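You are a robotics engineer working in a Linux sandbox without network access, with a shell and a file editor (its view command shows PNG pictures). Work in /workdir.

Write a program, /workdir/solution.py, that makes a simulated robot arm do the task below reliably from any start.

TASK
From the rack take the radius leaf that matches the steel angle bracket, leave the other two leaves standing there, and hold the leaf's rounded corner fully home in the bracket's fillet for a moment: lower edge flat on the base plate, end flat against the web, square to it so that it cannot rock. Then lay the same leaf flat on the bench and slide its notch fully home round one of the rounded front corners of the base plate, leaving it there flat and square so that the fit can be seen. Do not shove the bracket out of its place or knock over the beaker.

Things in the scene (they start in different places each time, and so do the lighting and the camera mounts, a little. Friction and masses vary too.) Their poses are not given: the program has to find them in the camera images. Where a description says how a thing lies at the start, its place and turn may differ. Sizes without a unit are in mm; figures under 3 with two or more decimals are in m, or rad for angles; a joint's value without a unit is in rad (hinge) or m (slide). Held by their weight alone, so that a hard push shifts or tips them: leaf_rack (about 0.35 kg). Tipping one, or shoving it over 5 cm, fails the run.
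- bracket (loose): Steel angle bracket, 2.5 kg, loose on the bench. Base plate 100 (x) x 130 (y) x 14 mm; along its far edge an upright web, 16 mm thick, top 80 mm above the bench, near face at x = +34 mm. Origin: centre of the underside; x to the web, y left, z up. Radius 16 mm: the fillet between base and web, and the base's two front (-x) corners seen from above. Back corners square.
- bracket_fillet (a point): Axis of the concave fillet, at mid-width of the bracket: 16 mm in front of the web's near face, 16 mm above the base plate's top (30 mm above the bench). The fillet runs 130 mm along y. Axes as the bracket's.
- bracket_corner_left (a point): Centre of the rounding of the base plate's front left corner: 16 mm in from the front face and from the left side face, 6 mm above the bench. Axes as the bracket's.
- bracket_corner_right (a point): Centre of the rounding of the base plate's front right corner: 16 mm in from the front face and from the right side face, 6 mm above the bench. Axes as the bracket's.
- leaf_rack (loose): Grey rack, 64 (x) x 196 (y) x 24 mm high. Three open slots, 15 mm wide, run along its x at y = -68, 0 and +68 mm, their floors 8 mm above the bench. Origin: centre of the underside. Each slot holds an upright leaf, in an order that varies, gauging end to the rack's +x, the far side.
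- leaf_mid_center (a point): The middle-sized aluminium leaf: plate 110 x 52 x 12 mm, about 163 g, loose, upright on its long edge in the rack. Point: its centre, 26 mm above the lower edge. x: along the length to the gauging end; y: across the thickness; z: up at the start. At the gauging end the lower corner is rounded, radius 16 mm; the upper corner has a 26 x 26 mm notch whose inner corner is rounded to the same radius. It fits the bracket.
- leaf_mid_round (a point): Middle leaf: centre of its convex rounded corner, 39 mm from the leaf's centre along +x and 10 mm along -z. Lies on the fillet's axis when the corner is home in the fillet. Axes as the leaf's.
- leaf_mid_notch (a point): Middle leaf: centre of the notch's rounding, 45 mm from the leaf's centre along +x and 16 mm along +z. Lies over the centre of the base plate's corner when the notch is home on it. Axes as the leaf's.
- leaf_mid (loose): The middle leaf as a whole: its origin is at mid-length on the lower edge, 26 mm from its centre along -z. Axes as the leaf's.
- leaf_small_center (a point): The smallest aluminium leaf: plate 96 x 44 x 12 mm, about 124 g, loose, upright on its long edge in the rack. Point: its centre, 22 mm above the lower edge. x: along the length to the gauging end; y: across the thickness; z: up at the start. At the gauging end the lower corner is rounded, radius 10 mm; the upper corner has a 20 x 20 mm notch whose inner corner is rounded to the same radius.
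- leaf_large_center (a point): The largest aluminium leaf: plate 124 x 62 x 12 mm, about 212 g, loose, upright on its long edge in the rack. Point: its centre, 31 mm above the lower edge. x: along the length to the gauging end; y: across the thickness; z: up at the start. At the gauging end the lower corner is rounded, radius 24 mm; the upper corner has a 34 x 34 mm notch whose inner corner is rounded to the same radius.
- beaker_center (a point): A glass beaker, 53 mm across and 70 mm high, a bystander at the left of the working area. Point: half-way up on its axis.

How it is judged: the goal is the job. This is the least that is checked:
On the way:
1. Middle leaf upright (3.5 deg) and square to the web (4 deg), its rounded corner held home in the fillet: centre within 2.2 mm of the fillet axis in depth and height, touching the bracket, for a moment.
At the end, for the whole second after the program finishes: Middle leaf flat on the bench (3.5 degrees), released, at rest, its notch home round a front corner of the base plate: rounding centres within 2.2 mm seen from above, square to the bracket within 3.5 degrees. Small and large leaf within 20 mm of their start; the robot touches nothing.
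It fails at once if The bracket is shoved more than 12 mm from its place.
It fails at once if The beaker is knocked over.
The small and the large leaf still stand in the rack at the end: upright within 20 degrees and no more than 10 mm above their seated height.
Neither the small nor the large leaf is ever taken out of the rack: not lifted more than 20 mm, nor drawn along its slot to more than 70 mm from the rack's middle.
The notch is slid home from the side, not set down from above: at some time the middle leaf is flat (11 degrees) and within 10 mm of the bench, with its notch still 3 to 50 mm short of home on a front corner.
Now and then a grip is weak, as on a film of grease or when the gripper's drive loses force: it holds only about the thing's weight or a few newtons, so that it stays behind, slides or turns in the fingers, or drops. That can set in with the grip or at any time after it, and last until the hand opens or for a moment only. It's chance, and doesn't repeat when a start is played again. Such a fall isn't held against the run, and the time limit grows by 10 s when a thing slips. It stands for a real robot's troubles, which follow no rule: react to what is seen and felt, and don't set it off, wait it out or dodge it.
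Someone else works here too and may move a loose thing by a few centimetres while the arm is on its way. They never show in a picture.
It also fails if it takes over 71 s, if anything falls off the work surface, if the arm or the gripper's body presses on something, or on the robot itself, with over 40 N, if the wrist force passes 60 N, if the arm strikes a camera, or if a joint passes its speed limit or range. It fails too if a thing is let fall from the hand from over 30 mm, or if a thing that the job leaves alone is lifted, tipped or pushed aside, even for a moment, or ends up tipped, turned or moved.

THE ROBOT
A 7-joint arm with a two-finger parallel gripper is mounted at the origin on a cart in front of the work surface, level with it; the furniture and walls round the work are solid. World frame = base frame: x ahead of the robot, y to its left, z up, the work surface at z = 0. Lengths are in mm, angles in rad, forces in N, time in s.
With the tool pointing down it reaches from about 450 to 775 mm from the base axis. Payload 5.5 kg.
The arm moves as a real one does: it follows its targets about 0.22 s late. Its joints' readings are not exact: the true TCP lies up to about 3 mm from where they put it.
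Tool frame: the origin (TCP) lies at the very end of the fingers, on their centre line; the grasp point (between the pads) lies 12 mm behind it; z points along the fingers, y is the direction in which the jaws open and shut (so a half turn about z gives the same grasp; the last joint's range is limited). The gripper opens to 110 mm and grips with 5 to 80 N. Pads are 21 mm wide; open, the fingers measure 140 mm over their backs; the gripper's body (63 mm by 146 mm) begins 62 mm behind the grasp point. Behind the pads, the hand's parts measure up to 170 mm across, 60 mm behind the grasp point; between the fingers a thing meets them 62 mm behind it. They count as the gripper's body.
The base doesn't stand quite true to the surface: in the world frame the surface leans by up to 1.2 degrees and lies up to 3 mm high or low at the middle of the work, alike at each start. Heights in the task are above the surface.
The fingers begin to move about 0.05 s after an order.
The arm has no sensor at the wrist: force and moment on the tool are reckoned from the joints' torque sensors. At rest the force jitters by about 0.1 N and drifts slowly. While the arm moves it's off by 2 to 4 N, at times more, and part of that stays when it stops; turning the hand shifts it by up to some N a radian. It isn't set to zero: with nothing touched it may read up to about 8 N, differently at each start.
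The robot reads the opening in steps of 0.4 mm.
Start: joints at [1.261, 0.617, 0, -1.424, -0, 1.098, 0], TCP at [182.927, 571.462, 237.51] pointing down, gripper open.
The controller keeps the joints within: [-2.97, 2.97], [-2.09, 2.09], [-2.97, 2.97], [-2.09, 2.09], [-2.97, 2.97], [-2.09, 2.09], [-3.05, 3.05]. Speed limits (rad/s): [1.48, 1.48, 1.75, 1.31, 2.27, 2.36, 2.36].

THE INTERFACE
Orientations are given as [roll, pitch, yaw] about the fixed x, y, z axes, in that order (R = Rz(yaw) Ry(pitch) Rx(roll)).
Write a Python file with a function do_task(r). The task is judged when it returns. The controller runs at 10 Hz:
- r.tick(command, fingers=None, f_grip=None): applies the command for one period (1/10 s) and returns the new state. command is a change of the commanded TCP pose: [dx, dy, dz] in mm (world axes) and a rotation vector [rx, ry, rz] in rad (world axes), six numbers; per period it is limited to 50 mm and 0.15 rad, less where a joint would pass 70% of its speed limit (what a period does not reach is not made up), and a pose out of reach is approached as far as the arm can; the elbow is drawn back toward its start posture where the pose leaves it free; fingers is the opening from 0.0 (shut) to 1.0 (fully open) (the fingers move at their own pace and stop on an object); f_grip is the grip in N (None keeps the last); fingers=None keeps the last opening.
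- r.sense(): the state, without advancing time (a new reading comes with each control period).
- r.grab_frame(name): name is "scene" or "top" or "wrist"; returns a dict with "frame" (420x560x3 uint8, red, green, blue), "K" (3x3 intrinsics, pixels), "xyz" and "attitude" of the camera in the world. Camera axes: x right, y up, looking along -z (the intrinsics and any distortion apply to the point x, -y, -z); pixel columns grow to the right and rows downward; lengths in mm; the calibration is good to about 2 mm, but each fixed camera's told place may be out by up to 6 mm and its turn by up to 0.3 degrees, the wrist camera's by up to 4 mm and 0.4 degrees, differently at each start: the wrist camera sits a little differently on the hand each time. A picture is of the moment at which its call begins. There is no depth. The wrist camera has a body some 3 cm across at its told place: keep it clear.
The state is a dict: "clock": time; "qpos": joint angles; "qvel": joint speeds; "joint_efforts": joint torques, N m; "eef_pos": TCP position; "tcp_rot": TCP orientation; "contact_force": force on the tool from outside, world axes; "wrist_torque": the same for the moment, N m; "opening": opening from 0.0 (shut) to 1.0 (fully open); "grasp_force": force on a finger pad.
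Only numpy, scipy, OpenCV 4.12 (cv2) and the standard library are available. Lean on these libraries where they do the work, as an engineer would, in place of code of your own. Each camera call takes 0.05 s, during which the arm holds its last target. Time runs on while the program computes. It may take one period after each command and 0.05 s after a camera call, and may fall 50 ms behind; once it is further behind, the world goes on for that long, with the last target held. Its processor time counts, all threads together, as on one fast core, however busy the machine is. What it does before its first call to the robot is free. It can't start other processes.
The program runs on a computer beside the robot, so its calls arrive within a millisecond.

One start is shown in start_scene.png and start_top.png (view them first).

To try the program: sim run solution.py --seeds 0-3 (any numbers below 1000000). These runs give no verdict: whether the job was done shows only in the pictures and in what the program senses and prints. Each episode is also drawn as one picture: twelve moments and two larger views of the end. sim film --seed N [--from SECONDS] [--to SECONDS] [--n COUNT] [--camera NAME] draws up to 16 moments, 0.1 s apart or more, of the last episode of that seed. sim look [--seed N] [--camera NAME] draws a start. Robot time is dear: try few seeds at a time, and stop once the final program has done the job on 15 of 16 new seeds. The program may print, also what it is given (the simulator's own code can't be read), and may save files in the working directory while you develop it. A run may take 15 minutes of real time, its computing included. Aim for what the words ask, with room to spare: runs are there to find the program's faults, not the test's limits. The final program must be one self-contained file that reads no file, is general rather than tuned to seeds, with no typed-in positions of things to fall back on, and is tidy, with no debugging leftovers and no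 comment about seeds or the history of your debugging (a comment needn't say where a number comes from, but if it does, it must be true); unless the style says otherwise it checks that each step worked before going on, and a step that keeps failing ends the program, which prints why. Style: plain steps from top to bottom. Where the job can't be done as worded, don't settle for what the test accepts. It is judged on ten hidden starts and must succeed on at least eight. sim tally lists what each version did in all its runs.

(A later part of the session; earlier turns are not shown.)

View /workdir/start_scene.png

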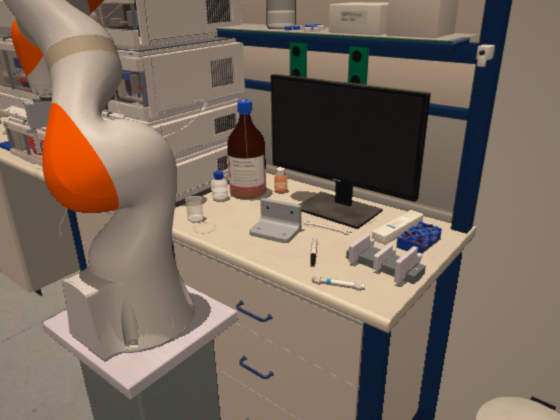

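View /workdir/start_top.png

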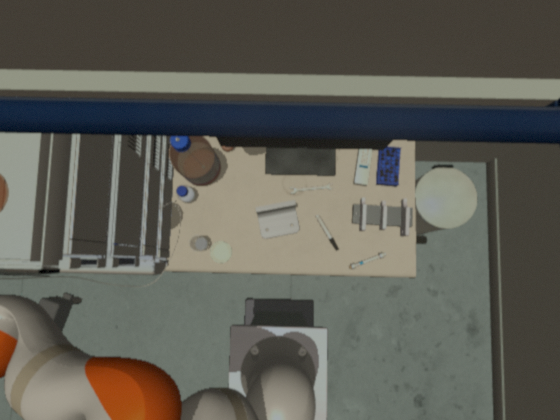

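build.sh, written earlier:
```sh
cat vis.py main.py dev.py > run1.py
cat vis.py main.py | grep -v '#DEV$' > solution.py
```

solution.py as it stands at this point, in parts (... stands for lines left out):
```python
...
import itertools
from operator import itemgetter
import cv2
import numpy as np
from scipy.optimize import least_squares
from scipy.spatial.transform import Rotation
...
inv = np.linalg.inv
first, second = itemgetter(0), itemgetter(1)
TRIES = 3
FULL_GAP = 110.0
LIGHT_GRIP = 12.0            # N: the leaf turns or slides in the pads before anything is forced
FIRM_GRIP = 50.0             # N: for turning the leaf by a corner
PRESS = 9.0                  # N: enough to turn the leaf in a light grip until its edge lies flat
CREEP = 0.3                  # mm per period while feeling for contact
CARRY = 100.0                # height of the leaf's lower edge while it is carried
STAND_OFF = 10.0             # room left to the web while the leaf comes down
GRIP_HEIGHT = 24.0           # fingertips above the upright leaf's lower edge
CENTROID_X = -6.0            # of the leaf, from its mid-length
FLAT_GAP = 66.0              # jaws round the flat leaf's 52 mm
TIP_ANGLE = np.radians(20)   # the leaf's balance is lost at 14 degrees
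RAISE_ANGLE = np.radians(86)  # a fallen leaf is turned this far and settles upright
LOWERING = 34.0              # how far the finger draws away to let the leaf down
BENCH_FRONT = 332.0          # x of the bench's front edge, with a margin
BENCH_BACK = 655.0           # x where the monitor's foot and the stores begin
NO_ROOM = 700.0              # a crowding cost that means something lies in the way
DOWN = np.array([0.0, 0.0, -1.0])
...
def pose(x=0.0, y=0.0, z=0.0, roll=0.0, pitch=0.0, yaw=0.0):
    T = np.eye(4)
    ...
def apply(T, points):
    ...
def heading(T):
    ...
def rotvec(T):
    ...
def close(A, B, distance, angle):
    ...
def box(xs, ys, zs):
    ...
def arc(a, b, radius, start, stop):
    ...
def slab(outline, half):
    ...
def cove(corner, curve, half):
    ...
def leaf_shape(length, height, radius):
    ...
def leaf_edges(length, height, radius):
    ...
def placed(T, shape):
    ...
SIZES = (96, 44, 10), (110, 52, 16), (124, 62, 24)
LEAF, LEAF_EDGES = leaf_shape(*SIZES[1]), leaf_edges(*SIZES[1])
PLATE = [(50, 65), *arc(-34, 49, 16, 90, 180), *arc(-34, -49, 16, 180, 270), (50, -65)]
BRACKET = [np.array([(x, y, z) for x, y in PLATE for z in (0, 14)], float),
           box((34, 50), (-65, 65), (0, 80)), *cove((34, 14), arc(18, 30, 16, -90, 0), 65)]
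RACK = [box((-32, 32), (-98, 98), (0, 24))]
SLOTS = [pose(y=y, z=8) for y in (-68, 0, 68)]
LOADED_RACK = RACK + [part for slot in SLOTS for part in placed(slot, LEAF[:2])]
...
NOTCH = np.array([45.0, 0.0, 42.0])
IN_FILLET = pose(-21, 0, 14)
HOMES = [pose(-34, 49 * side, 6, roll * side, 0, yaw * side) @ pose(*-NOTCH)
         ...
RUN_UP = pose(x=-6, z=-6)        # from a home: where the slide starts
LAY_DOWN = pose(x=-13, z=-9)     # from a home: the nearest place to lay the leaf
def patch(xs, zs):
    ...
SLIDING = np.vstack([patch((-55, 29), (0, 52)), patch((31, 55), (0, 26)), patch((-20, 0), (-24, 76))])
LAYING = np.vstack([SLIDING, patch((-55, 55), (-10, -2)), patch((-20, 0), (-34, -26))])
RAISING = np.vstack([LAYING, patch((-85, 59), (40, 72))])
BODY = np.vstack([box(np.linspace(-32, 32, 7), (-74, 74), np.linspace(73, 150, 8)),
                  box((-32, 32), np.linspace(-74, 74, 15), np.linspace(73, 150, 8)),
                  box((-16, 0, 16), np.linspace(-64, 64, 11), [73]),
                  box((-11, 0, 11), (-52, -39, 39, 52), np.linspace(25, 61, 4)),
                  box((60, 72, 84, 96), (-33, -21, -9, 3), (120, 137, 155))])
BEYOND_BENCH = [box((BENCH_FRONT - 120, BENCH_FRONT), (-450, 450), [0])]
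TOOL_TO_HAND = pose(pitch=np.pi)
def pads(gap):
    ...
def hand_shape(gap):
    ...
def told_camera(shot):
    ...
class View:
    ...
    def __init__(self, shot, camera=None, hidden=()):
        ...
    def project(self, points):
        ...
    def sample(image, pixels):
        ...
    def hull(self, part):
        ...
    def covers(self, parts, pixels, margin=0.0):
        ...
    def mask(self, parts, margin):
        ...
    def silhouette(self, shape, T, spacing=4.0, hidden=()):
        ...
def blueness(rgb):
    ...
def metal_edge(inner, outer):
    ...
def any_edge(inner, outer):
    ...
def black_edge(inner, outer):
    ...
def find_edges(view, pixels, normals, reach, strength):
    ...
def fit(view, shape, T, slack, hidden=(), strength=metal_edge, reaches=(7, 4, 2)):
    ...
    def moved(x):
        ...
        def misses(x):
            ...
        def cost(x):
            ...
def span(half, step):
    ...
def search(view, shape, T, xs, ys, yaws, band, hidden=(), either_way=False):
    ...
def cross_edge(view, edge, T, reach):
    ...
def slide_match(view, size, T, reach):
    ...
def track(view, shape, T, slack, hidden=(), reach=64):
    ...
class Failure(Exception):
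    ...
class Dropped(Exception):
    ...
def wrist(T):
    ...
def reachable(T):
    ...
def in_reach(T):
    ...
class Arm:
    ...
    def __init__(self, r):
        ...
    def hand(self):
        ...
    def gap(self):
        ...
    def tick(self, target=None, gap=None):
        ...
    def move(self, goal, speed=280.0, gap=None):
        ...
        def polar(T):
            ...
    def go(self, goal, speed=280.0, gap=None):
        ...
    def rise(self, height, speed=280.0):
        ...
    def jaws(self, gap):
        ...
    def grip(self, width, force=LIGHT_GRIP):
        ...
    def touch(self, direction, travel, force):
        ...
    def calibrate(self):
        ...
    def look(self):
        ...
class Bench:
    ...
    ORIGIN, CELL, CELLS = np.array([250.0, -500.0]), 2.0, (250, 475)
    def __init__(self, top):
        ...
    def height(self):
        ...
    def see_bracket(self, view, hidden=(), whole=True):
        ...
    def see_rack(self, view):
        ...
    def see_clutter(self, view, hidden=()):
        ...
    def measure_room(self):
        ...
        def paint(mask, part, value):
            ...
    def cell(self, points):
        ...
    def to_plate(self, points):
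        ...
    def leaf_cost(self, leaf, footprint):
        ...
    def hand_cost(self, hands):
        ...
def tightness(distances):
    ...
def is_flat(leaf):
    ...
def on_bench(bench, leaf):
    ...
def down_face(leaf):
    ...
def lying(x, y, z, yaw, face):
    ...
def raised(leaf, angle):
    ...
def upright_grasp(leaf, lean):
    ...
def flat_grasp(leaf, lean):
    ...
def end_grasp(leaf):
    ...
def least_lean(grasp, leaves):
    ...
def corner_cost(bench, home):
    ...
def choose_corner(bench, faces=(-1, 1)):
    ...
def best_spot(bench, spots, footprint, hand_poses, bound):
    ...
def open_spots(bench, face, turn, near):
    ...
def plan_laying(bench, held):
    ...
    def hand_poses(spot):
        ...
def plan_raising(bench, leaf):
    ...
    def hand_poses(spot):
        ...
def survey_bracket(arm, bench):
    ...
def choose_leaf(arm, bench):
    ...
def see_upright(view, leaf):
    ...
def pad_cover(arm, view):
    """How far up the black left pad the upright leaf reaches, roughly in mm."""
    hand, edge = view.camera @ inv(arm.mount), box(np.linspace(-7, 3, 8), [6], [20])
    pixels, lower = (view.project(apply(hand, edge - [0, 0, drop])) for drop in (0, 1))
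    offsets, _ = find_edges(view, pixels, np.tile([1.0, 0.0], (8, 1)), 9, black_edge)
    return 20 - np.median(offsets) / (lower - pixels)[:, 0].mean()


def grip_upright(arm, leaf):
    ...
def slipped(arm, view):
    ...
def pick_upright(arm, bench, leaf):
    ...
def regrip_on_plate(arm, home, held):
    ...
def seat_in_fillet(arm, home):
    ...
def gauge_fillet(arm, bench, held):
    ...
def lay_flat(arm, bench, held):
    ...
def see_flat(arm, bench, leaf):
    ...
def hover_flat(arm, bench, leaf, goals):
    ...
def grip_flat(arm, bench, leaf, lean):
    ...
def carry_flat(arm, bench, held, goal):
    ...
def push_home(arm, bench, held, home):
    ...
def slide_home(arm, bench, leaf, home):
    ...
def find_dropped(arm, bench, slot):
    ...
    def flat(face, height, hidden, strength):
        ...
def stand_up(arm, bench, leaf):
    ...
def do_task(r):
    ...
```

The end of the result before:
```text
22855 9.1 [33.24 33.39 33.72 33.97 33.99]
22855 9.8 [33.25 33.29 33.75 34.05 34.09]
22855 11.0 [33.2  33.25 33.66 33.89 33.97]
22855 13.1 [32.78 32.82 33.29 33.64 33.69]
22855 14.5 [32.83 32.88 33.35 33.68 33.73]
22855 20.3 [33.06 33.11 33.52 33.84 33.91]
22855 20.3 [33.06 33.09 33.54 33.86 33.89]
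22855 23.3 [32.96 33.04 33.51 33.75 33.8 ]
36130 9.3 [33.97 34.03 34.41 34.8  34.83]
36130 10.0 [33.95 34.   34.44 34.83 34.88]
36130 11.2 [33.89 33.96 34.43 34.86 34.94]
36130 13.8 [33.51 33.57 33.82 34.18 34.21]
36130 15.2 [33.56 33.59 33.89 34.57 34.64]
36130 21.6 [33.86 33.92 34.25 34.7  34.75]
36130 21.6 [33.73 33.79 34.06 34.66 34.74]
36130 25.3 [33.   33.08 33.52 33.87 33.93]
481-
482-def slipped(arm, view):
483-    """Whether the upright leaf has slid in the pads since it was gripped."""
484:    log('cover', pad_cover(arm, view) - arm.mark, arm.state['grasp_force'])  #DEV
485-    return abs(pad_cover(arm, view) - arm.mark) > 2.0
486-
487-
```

```bash
cd /workdir && sim film --seed 200 --from 11 --to 26 --n 16 --camera wrist; python3 - <<'E'
import cv2,glob,os
for f in ['pics/part_8_200.png',max(glob.glob('pics/part*_200.png'),key=os.path.getmtime)]:
  im=cv2.imread(f)
  for i in (0,2,3):
    t=im[225*(i//4):225*(i//4+1),300*(i%4):300*(i%4+1)]
    print(f,11+i,t[160,114:124,1], t[116:124,129,1])
E
cat > runp.py <<'E'

_pc=pad_cover
def pad_cover(arm,view):
    c=_pc(arm,view);h=view.camera@inv(arm.mount)
    print('%.2f cover %.2f'%(arm.state['clock'],c),(inv(h)@arm.hand)[:3,3].round(2),arm.gap)
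    return c
E
cat solution.py runp.py > run3.py; sim run run3.py --seeds 200
```

```text
picture: /workdir/pics/part_9_200.png
pics/part_8_200.png 11 [ 75  75  61  17  17  17  15 142 155 157] [ 90  90  92  92 142 159 159 159]
pics/part_8_200.png 13 [ 75  75  61  17  17  17  15 142 155 157] [ 90  90  92  92 142 159 159 158]
pics/part_8_200.png 14 [ 75  75  61  17  17  17  15 142 155 157] [ 90  90  92  92 142 159 159 158]
pics/part_9_200.png 11 [ 75  75  61  17  17 129 155 156 157 158] [116 110 108  95  90  90  91  92]
pics/part_9_200.png 13 [ 75  75  61  17  17 129 155 155 157 158] [116 110 108  95  90  90  91  92]
pics/part_9_200.png 14 [ 75  75  61  17  17 129 155 155 157 158] [116 110 108  95  90  90  91  92]
seed 200: ran (43.06 s, 0.46 s of it while the program computed)
  peaks (forces smoothed over 0.04 s; joint_speed as a share of its limit): {'wrist_N': 20.85, 'joint_speed': 0.58}
  printed:
    8.95 cover 33.74 [-0.  0. -0.] 11.913846153846153
    9.60 cover 17.36 [-0.  0. -0.] 11.913846153846153
    The leaf slipped as it was lifted: setting it back.
    13.38 cover 33.76 [ 0.  0. -0.] 11.913846153846153
    14.03 cover 33.76 [-0.    0.01 -0.  ] 11.913846153846153
    15.28 cover 33.72 [0. 0. 0.] 11.913846153846153
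    17.33 cover 33.57 [-0.    0.01 -0.  ] 11.913846153846153
    18.78 cover 33.59 [-0.  0. -0.] 11.913846153846153
    24.23 cover 33.55 [-0.01  0.01 -0.  ] 11.913846153846153
    27.18 cover 33.49 [ 0.    0.01 -0.  ] 11.913846153846153
    Done: the fillet is gauged and the notch is home on a front corner, to 0.5 mm.
seed 200 drawn, picture: /workdir/pics/film_48_200.png
1 run
```

```bash
cd /workdir && python3 - <<'E'
s=open('main.py').read()
a='''    edge = box(np.linspace(-7, 3, 8), [6], [20])
    pixels, lower = (view.project(apply(arm.hand, edge - [0, 0, drop])) for drop in (0, 1))
'''
b='''    hand, edge = view.camera @ inv(arm.mount), box(np.linspace(-7, 3, 8), [6], [20])
    pixels, lower = (view.project(apply(hand, edge - [0, 0, drop])) for drop in (0, 1))
'''
assert b in s
open('main.py','w').write(s.replace(b,a))
E
sh build.sh; md5sum solution.py; sim run solution.py --seeds 204-207
cat > ends.py <<'E'
import sys,glob,os,cv2,numpy as np
rows=[]
for s in sys.argv[1:]:
    im=cv2.imread(max(glob.glob(f'pics/film_*_{s}.png'),key=os.path.getmtime))
    r=np.hstack([cv2.resize(im[:225,:300][60:200,90:277],(600,450)),cv2.resize(im[450:675,900:][60:200,90:277],(600,450)),im[675:1125,:600]])
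    cv2.putText(r,s,(10,40),0,1.2,(0,0,255),2);rows.append(r)
cv2.imwrite('m.png',np.vstack(rows))
E
python3 ends.py 201 202 203 204; cp m.png e1.png; python3 ends.py 205 206 207; cp m.png e2.png
```

View /workdir/e1.png

View /workdir/e2.png

```text
38f5d19692ae9701c91e65142d033a98  solution.py
seed 204: ran (44.26 s, 0.31 s of it while the program computed)
  peaks (forces smoothed over 0.04 s; joint_speed as a share of its limit): {'wrist_N': 22.05, 'joint_speed': 0.48}
  printed:
    Done: the fillet is gauged and the notch is home on a front corner, to 0.8 mm.
seed 205: ran (41.05 s, 0.2 s of it while the program computed)
  peaks (forces smoothed over 0.04 s; joint_speed as a share of its limit): {'wrist_N': 23.98, 'joint_speed': 0.66}
  printed:
    Done: the fillet is gauged and the notch is home on a front corner, to 1.9 mm.
seed 206: ran (46.23 s, 0.38 s of it while the program computed)
  peaks (forces smoothed over 0.04 s; joint_speed as a share of its limit): {'wrist_N': 25.01, 'joint_speed': 0.59}
  printed:
    The leaf slipped as it was lifted: setting it back.
    Done: the fillet is gauged and the notch is home on a front corner, to 0.4 mm.
seed 207: ran (42.93 s, 0.38 s of it while the program computed)
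  peaks (forces smoothed over 0.04 s; joint_speed as a share of its limit): {'wrist_N': 23.0, 'joint_speed': 0.56}
  printed:
    Done: the fillet is gauged and the notch is home on a front corner, to 1.0 mm.
seed 204 drawn, picture: /workdir/pics/film_52_204.png
seed 205 drawn, picture: /workdir/pics/film_52_205.png
seed 206 drawn, picture: /workdir/pics/film_52_206.png
seed 207 drawn, picture: /workdir/pics/film_52_207.png
4 run
```

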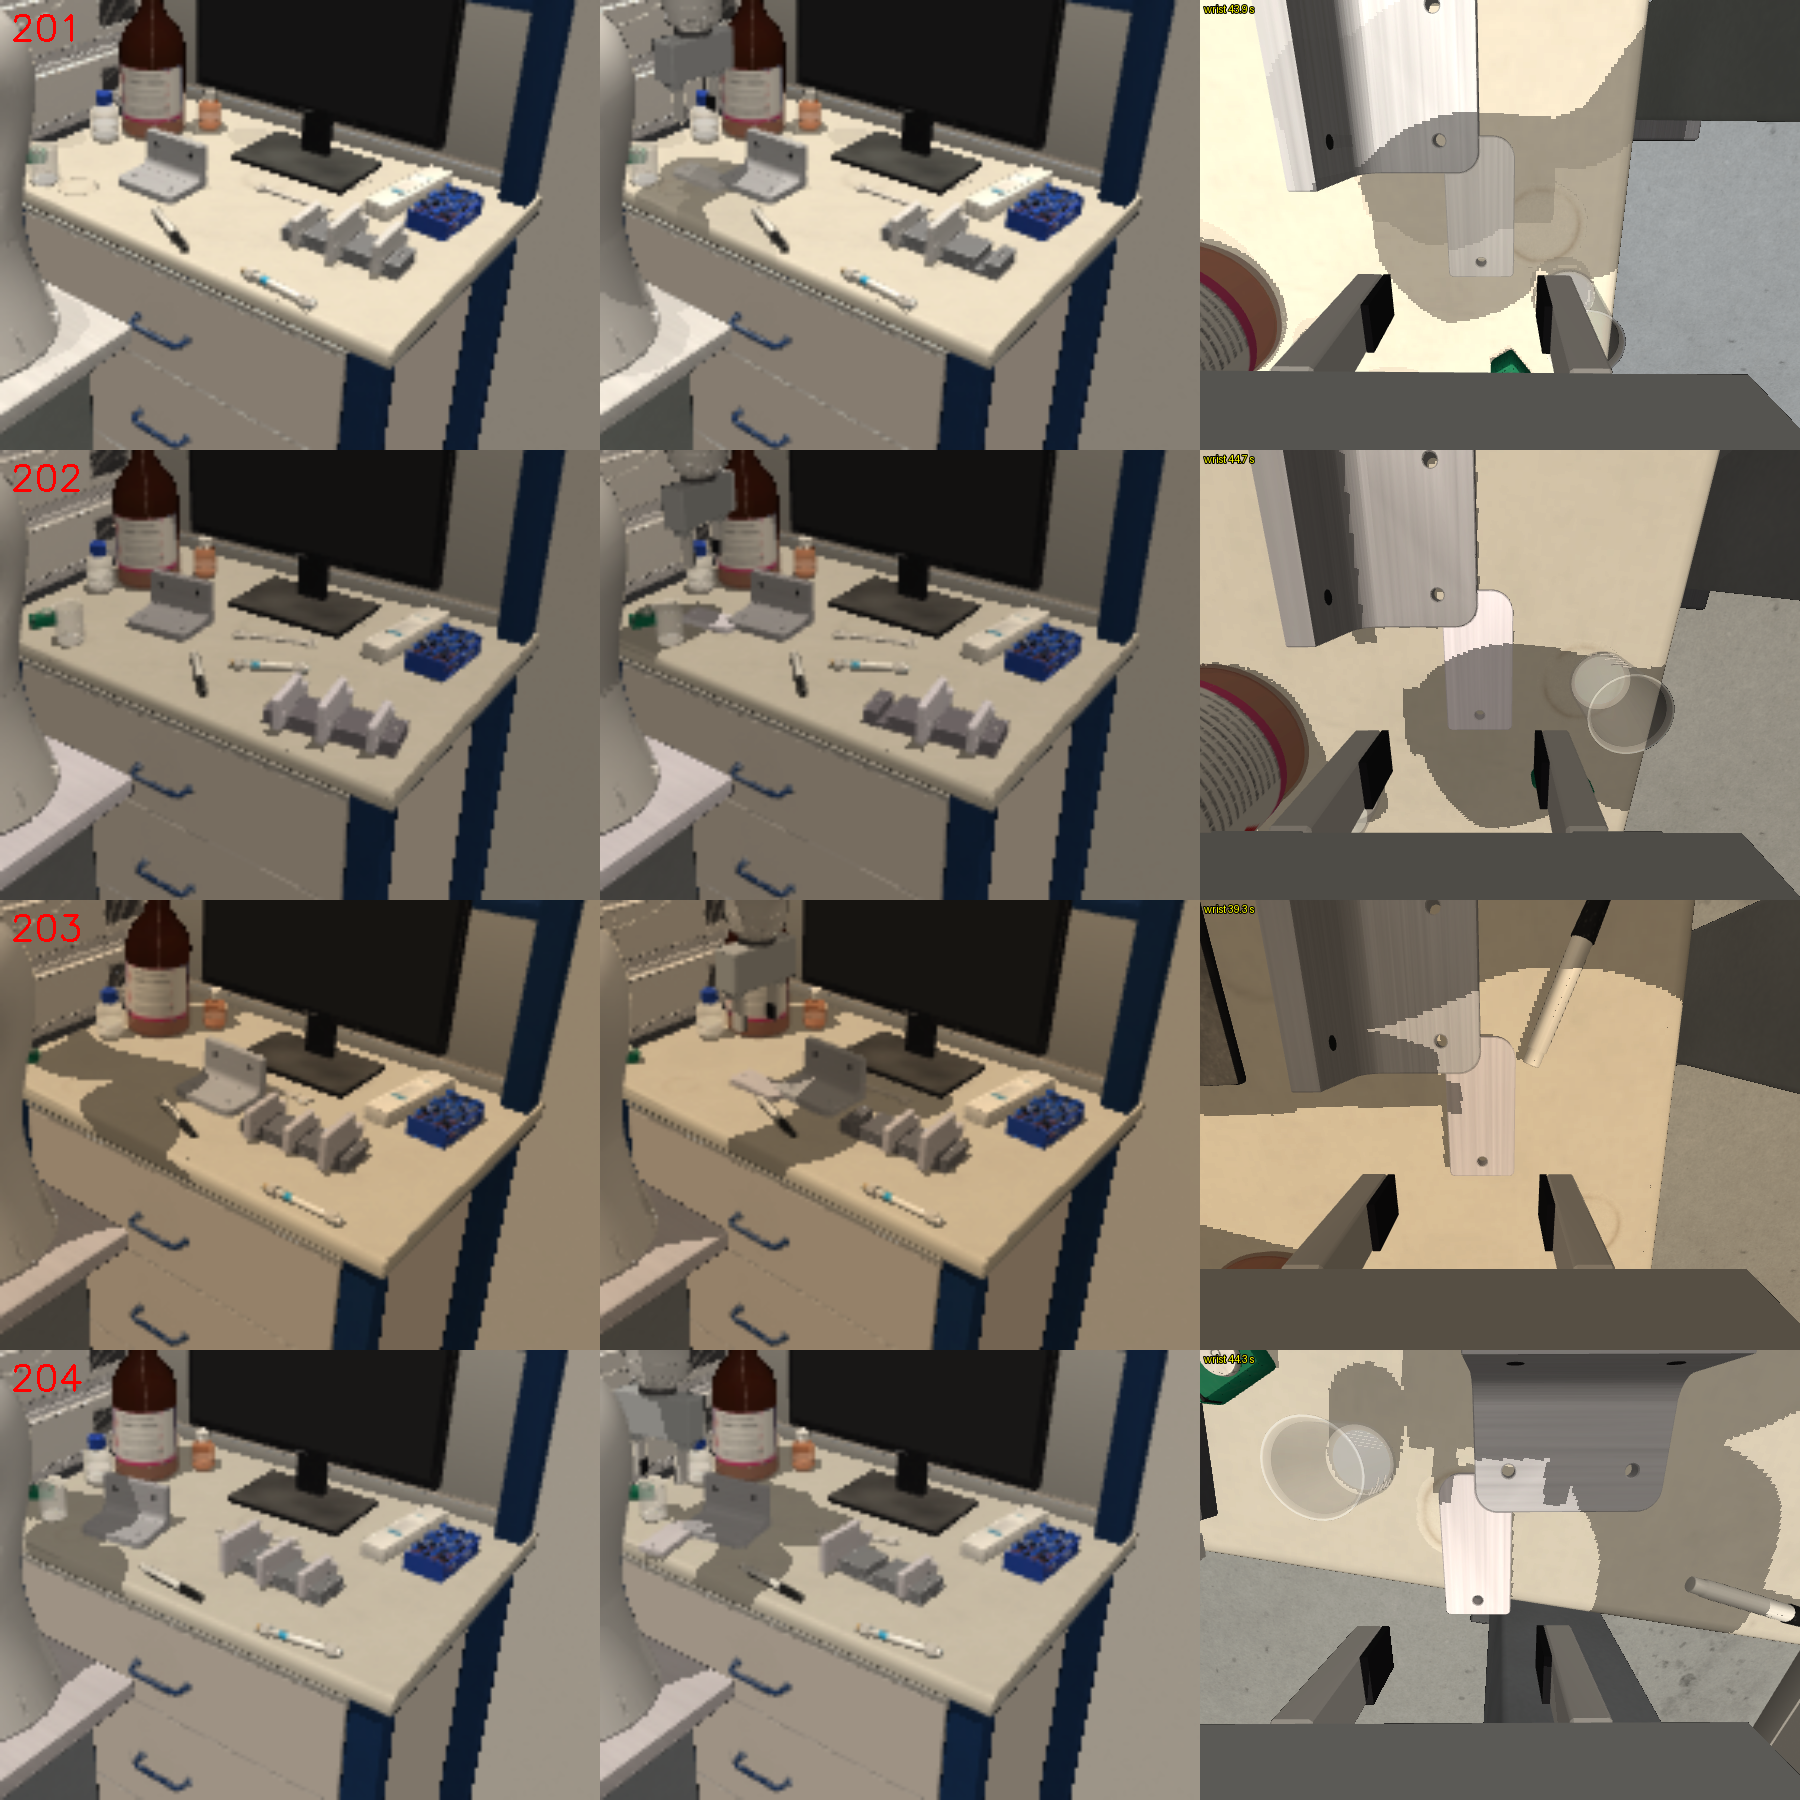

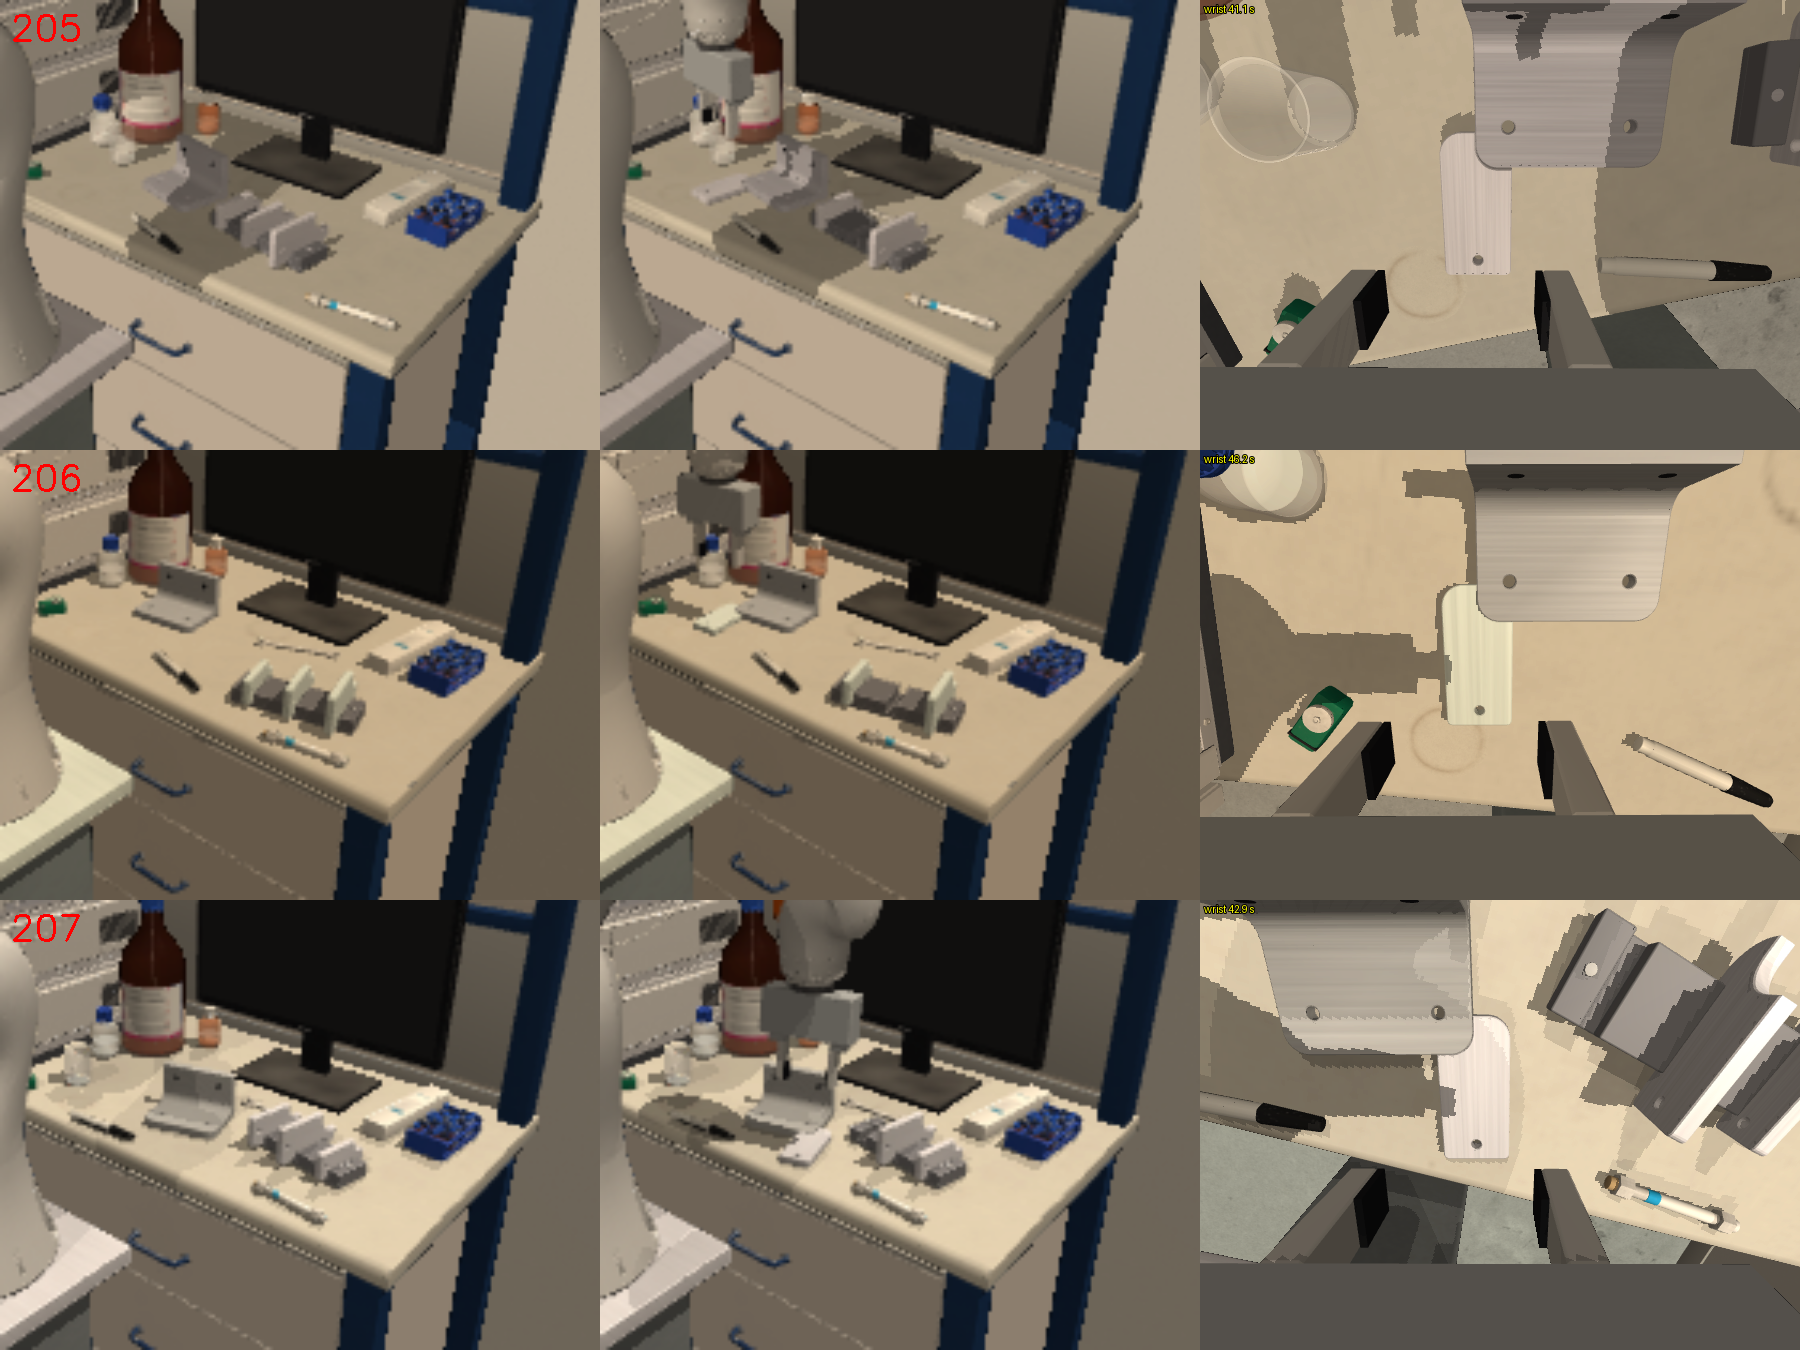

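```bash
cd /workdir && sim run solution.py --seeds 208-211; cat > zoom.py <<'E'
import sys,glob,os,cv2,numpy as np
o=[]
for s in sys.argv[1:]:
    im=cv2.imread(max(glob.glob(f'pics/film_*_{s}.png'),key=os.path.getmtime))[675:,:600]
    r=cv2.resize(im[100:200,230:330],None,fx=5,fy=5,interpolation=cv2.INTER_CUBIC)
    cv2.putText(r,s,(10,40),0,1.2,(0,0,255),2);o.append(r)
while len(o)%4:o.append(o[0]*0)
cv2.imwrite('z.png',np.vstack([np.hstack(o[i:i+4]) for i in range(0,len(o),4)]))
E
python3 zoom.py $(seq 200 211); python3 ends.py 208 209 210 211
```

View /workdir/z.png

View /workdir/m.png

```text
seed 208: ran (38.83 s, 0.38 s of it while the program computed)
  peaks (forces smoothed over 0.04 s; joint_speed as a share of its limit): {'wrist_N': 19.21, 'joint_speed': 0.57}
  printed:
    Done: the fillet is gauged and the notch is home on a front corner, to 0.4 mm.
seed 209: ran (39.43 s, 0.38 s of it while the program computed)
  peaks (forces smoothed over 0.04 s; joint_speed as a share of its limit): {'wrist_N': 23.42, 'joint_speed': 0.55}
  printed:
    Done: the fillet is gauged and the notch is home on a front corner, to 0.8 mm.
seed 210: ran (41.08 s, 0.28 s of it while the program computed)
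  peaks (forces smoothed over 0.04 s; joint_speed as a share of its limit): {'wrist_N': 24.46, 'joint_speed': 0.67}
  printed:
    The leaf gives way in the fingers: gripping it again on the base plate.
    Done: the fillet is gauged and the notch is home on a front corner, to 0.7 mm.
seed 211: ran (43.48 s, 0.33 s of it while the program computed)
  peaks (forces smoothed over 0.04 s; joint_speed as a share of its limit): {'wrist_N': 24.27, 'joint_speed': 0.55}
  printed:
    Done: the fillet is gauged and the notch is home on a front corner, to 1.4 mm.
seed 208 drawn, picture: /workdir/pics/film_56_208.png
seed 209 drawn, picture: /workdir/pics/film_56_209.png
seed 210 drawn, picture: /workdir/pics/film_56_210.png
seed 211 drawn, picture: /workdir/pics/film_56_211.png
4 run
```

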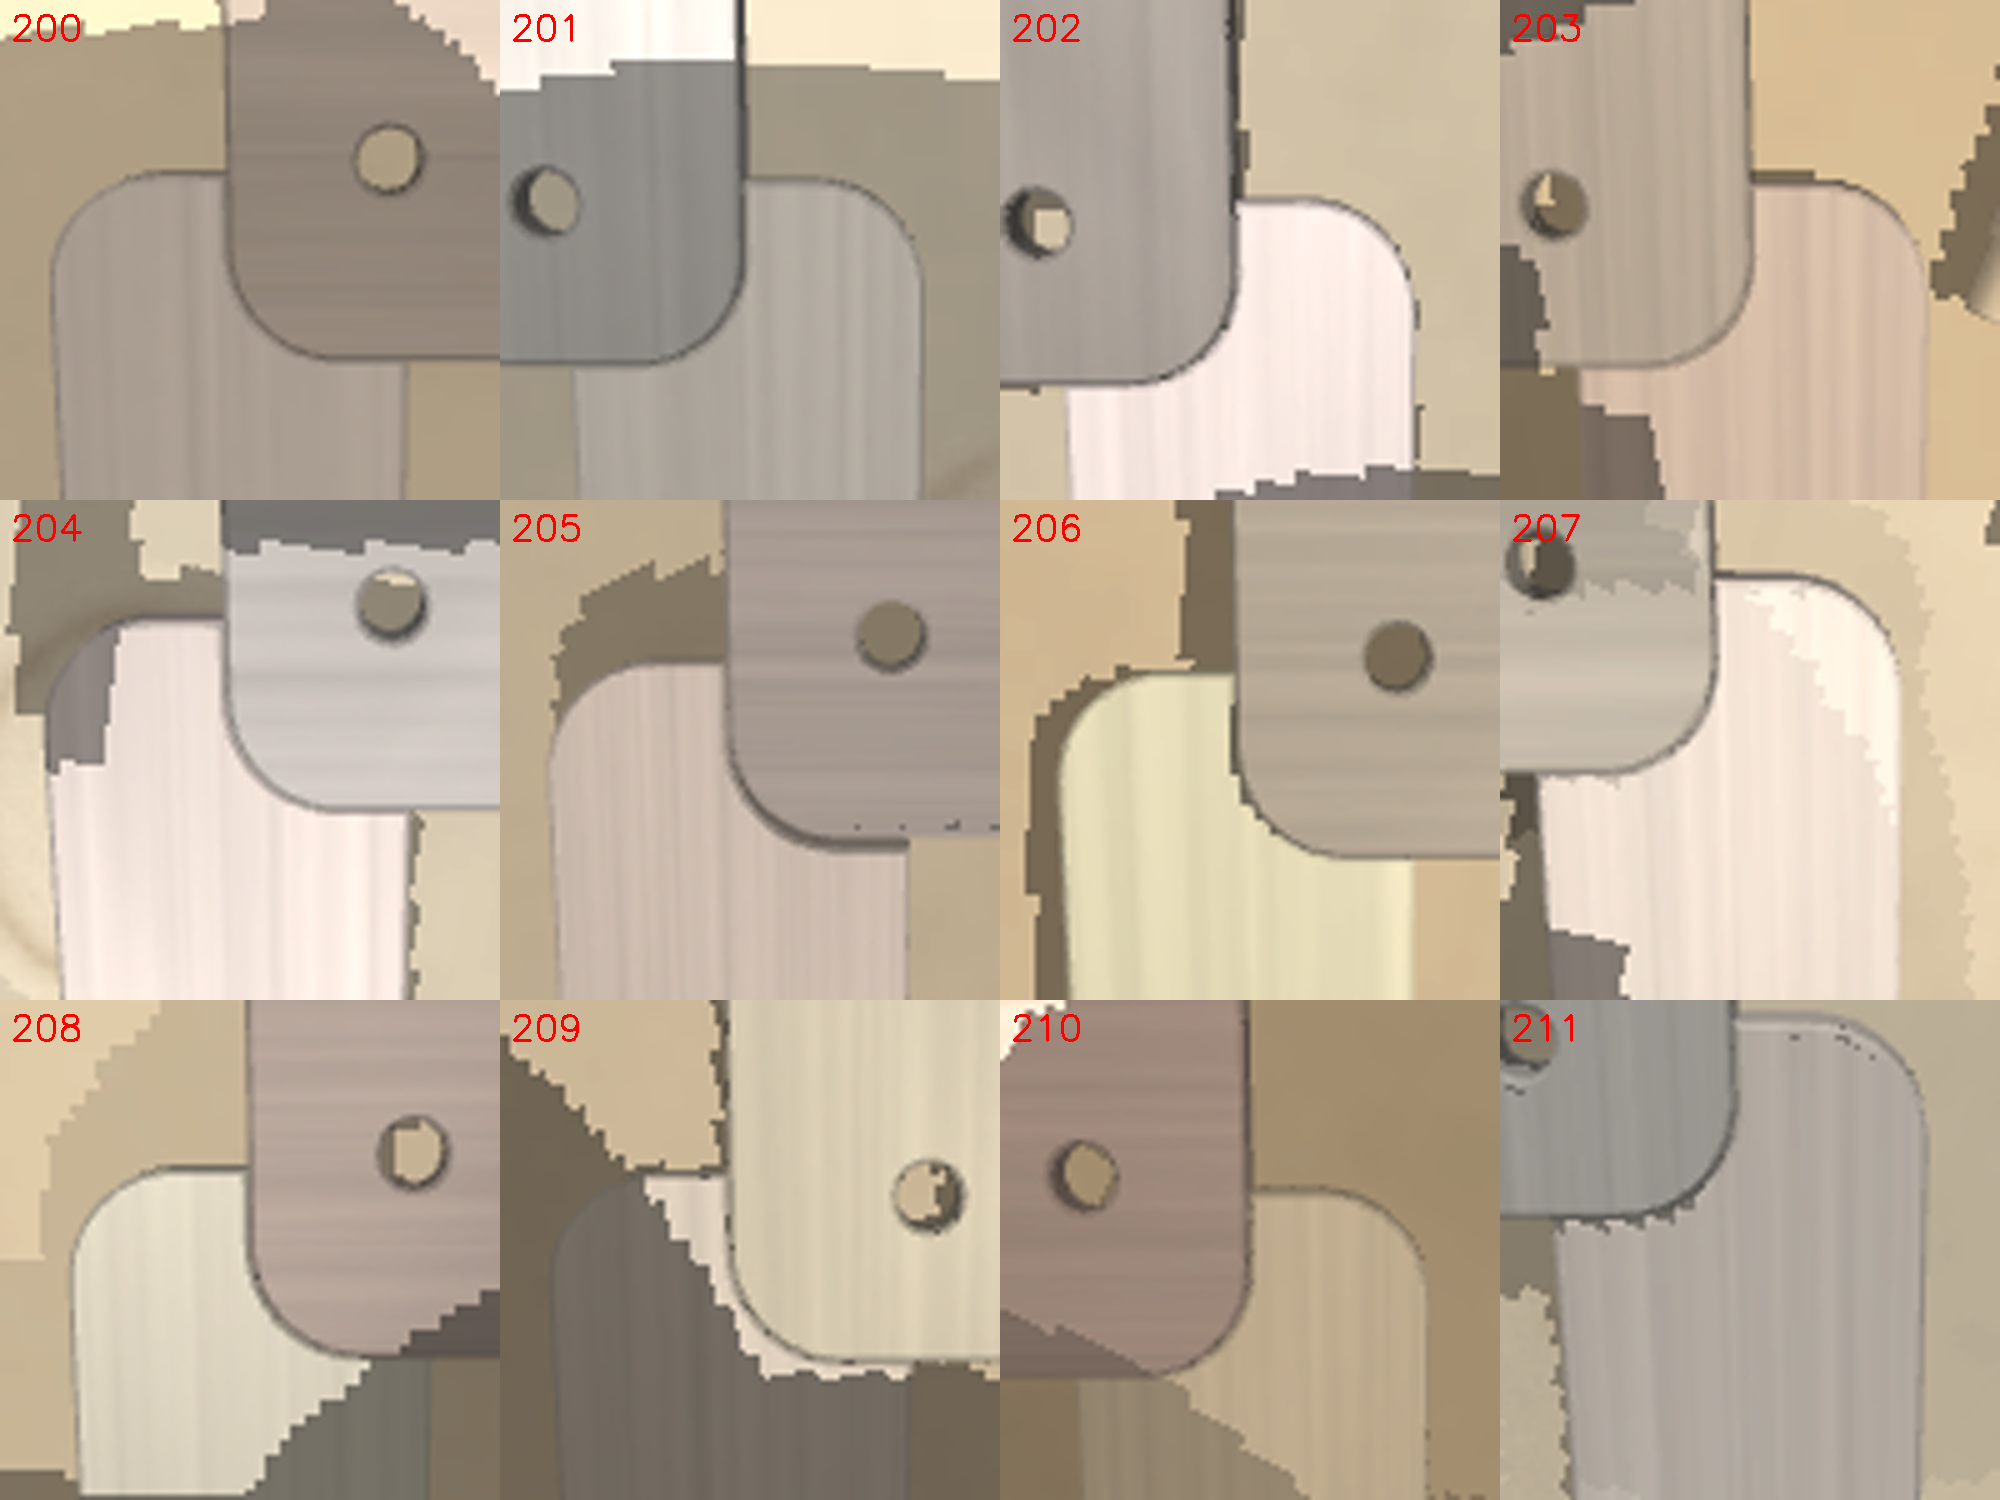

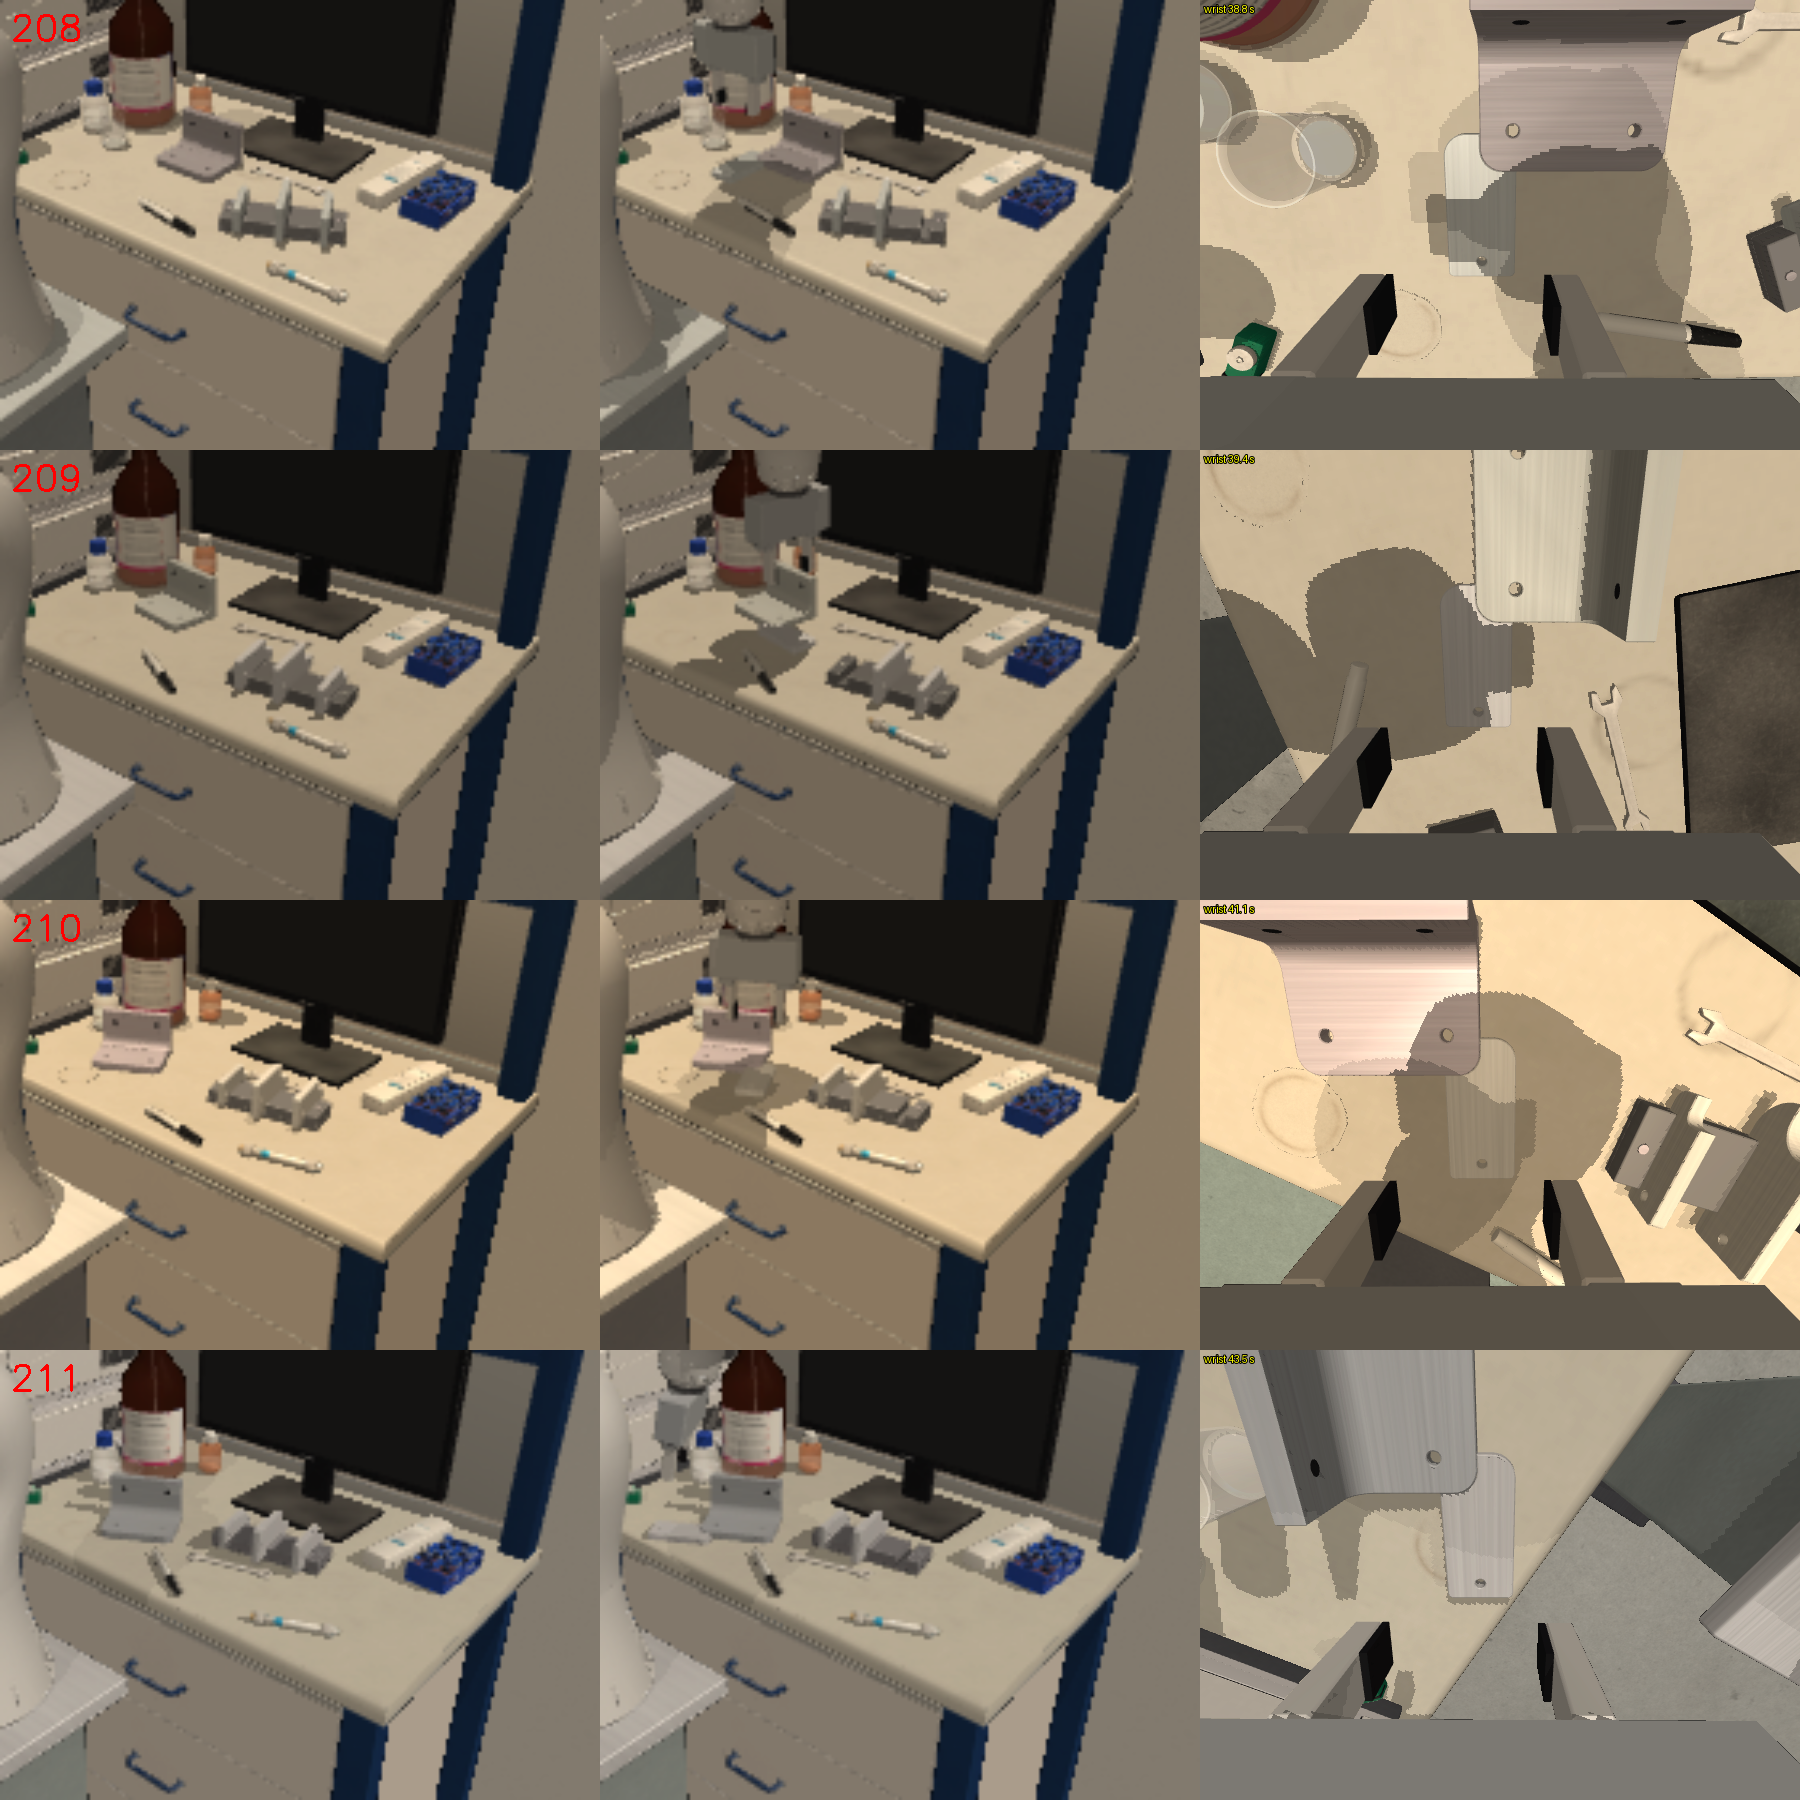

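```bash
cd /workdir && sim run run1.py --seeds 205 > o3.txt; sed -n '/plan/,$p' o3.txt | cut -c1-150; grep -B5 "CORNER" o.txt | grep -E "touch|CORNER" | cut -c1-130
```

```text
    20.3 plan 13.42 [-79.  91.   6.  90.   0.   0.] [  0.   0. -20.   0.   0.  -0.]
    23.1 track 7 [510.95  56.49   0.45   0.     0.   -13.35] 1.0
    23.1 cover -0.62 12.0
    25.3   touch [ 0.  0. -1.] 2.45 [-0.22 -0.2  -0.18  0.41 13.58 23.66 18.71]
    29.2 track 7 [510.27  55.86   0.45   0.     0.   -13.33] 0.99
    29.2 track 7 [449.98 200.29   5.54  90.     0.   -13.65] 0.94
    29.2 CORNER -13.2 -35.39 -0.31
    31.2 grip 51.75
    31.3 track 7 [510.48  55.79   0.45   0.     0.   -13.72] 1.0
    31.3 track 7 [449.96 199.95   6.03  90.     0.   -13.56] 0.94
    32.4 track 7 [510.75  56.13   0.45   0.     0.   -13.43] 1.0
    34.6   touch [ 0.  0. -1.] 3.28 [-0.11 -0.2  -0.08  0.15 13.07 15.53 16.96]
    35.0 track 7 [510.8   55.96   0.45   0.     0.   -13.41] 0.99
    35.0 track 7 [449.61 169.57   6.21  90.     0.   -13.03] 0.96
    35.6 track 7 [510.83  56.06   0.45   0.     0.   -13.36] 1.0
    35.6 track 7 [452.1  167.66   6.41  90.36   0.02 -13.39] 0.92
    36.2 track 7 [510.82  56.02   0.45   0.     0.   -13.45] 1.0
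    36.2 track 7 [453.61 165.3    6.47  90.39   0.01 -13.42] 1.0
    37.2   touch [-0.23 -0.97  0.  ] 1.87 [0.4  0.6  0.64 0.68 2.17 4.35 2.87]
    37.6   touch [ 0.97 -0.23  0.  ] 0.08 [0.   0.49 1.62 3.34 3.  ]
    39.0 track 7 [510.69  56.35   0.45   0.     0.   -13.55] 1.0
    39.0 track 7 [453.23 163.72   5.81  90.39   0.03 -13.41] 0.97
    39.0 CORNER -1.91 -0.03 0.14
    Done: the fillet is gauged and the notch is home on a front corner, to 1.9 mm.
seed 205 drawn, picture: /workdir/pics/film_57_205.png
1 run
    24.6   touch [ 0.  0. -1.] 0.11 [ 0.    1.48  5.36 10.38  7.5 ]
    28.6 CORNER 205.12 -31.37 13.21
    39.4   touch [ 0.01 -1.    0.  ] 1.88 [-0.17 -0.08 -0.29 -0.63  2.08  4.6   3.04]
    40.3   touch [1.   0.01 0.  ] 1.4 [-0.15 -0.25 -0.18 -0.16  1.51  3.59  2.36]
    41.7 CORNER -0.84 -0.19 0.07
    26.3   touch [ 0.  0. -1.] 2.03 [ 0.15 -0.1  -0.07  0.61  4.76  6.19  5.18]
    30.3 CORNER 45.14 175.0 122.2
    41.3   touch [-0.28  0.96  0.  ] 1.9 [0.24 0.06 0.3  0.2  3.14 4.32 3.08]
    42.3   touch [0.96 0.28 0.  ] 1.78 [-0.5  -0.65 -0.8  -0.94  0.9   2.77  1.45]
    43.9 CORNER -0.2 -0.37 -0.03
    26.9   touch [ 0.  0. -1.] 0.78 [0.   0.04 0.28 2.24 6.23 8.54 7.45]
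    31.1 CORNER 68.72 -154.48 99.18
    41.6   touch [-0.05  1.    0.  ] 1.65 [-0.2   0.1   0.08  0.29  2.32  4.33  3.36]
    42.5   touch [1.   0.05 0.  ] 1.38 [0.07 0.24 0.21 0.43 2.91 4.71 2.8 ]
    44.0 CORNER -1.02 -0.8 -0.04
    25.9   touch [ 0.  0. -1.] 1.95 [-0.13 -0.26 -0.07  2.44  7.77  9.47  8.26]
    29.8 CORNER -12.37 -10.68 -0.6
    34.4   touch [ 0.95 -0.31  0.  ] 1.87 [-0.05  0.24  0.36  0.63  2.05  3.76  2.55]
    35.4   touch [-0.31 -0.95  0.  ] 1.61 [-0.11  0.08  0.16  0.07  3.28  5.67  4.28]
    36.8 CORNER -0.31 -0.82 -0.13
    26.2   touch [ 0.  0. -1.] 3.17 [ 0.43  0.41  0.1   0.34  6.01 17.82 14.59]
    30.2 CORNER -13.28 -9.83 -0.32
    34.8   touch [-0.09  1.    0.  ] 1.8 [-0.03 -0.08  0.18  0.15  3.36  5.98  4.69]
    35.6   touch [1.   0.09 0.  ] 1.43 [0.31 0.48 0.57 0.73 2.18 4.04 2.68]
    37.1 CORNER -0.21 -0.61 -0.03
    25.5   touch [ 0.  0. -1.] 2.51 [ 0.7   0.73  0.83  0.94  9.73 21.26 17.59]
    29.5 CORNER -13.23 -9.72 -0.11
    34.0   touch [-0.01 -1.    0.  ] 1.77 [-0.27 -0.47 -0.42 -0.14  2.88  4.84  3.62]
    34.9   touch [ 1.   -0.01  0.  ] 1.47 [-0.23 -0.43 -0.62 -0.54  0.69  2.8   1.42]
    36.4 CORNER 0.15 0.29 -0.32
    26.1   touch [ 0.  0. -1.] 3.16 [-0.57 -0.86 -0.58 -0.37  4.13 13.7  11.25]
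    30.1 CORNER -12.06 -19.7 -0.75
    34.9   touch [-0.07  1.    0.  ] 1.85 [ 0.19  0.03 -0.01  0.4   3.22  4.58  3.57]
    35.9   touch [1.   0.07 0.  ] 1.79 [-0.07  0.07 -0.15  0.08  1.54  3.51  2.42]
    37.3 CORNER -0.25 -0.34 0.09
    26.2   touch [ 0.  0. -1.] 2.47 [ 0.   -0.32 -0.34 -0.29  9.42 18.33 13.98]
    30.1 CORNER -13.94 -12.88 -0.07
    34.8   touch [-0.07 -1.    0.  ] 1.75 [ 0.06 -0.01 -0.35 -0.36  2.7   4.67  3.31]
    35.8   touch [ 1.   -0.07  0.  ] 1.61 [-0.16 -0.11  0.21  0.13  3.2   5.73  3.18]
    37.2 CORNER -0.08 0.75 -0.3
```

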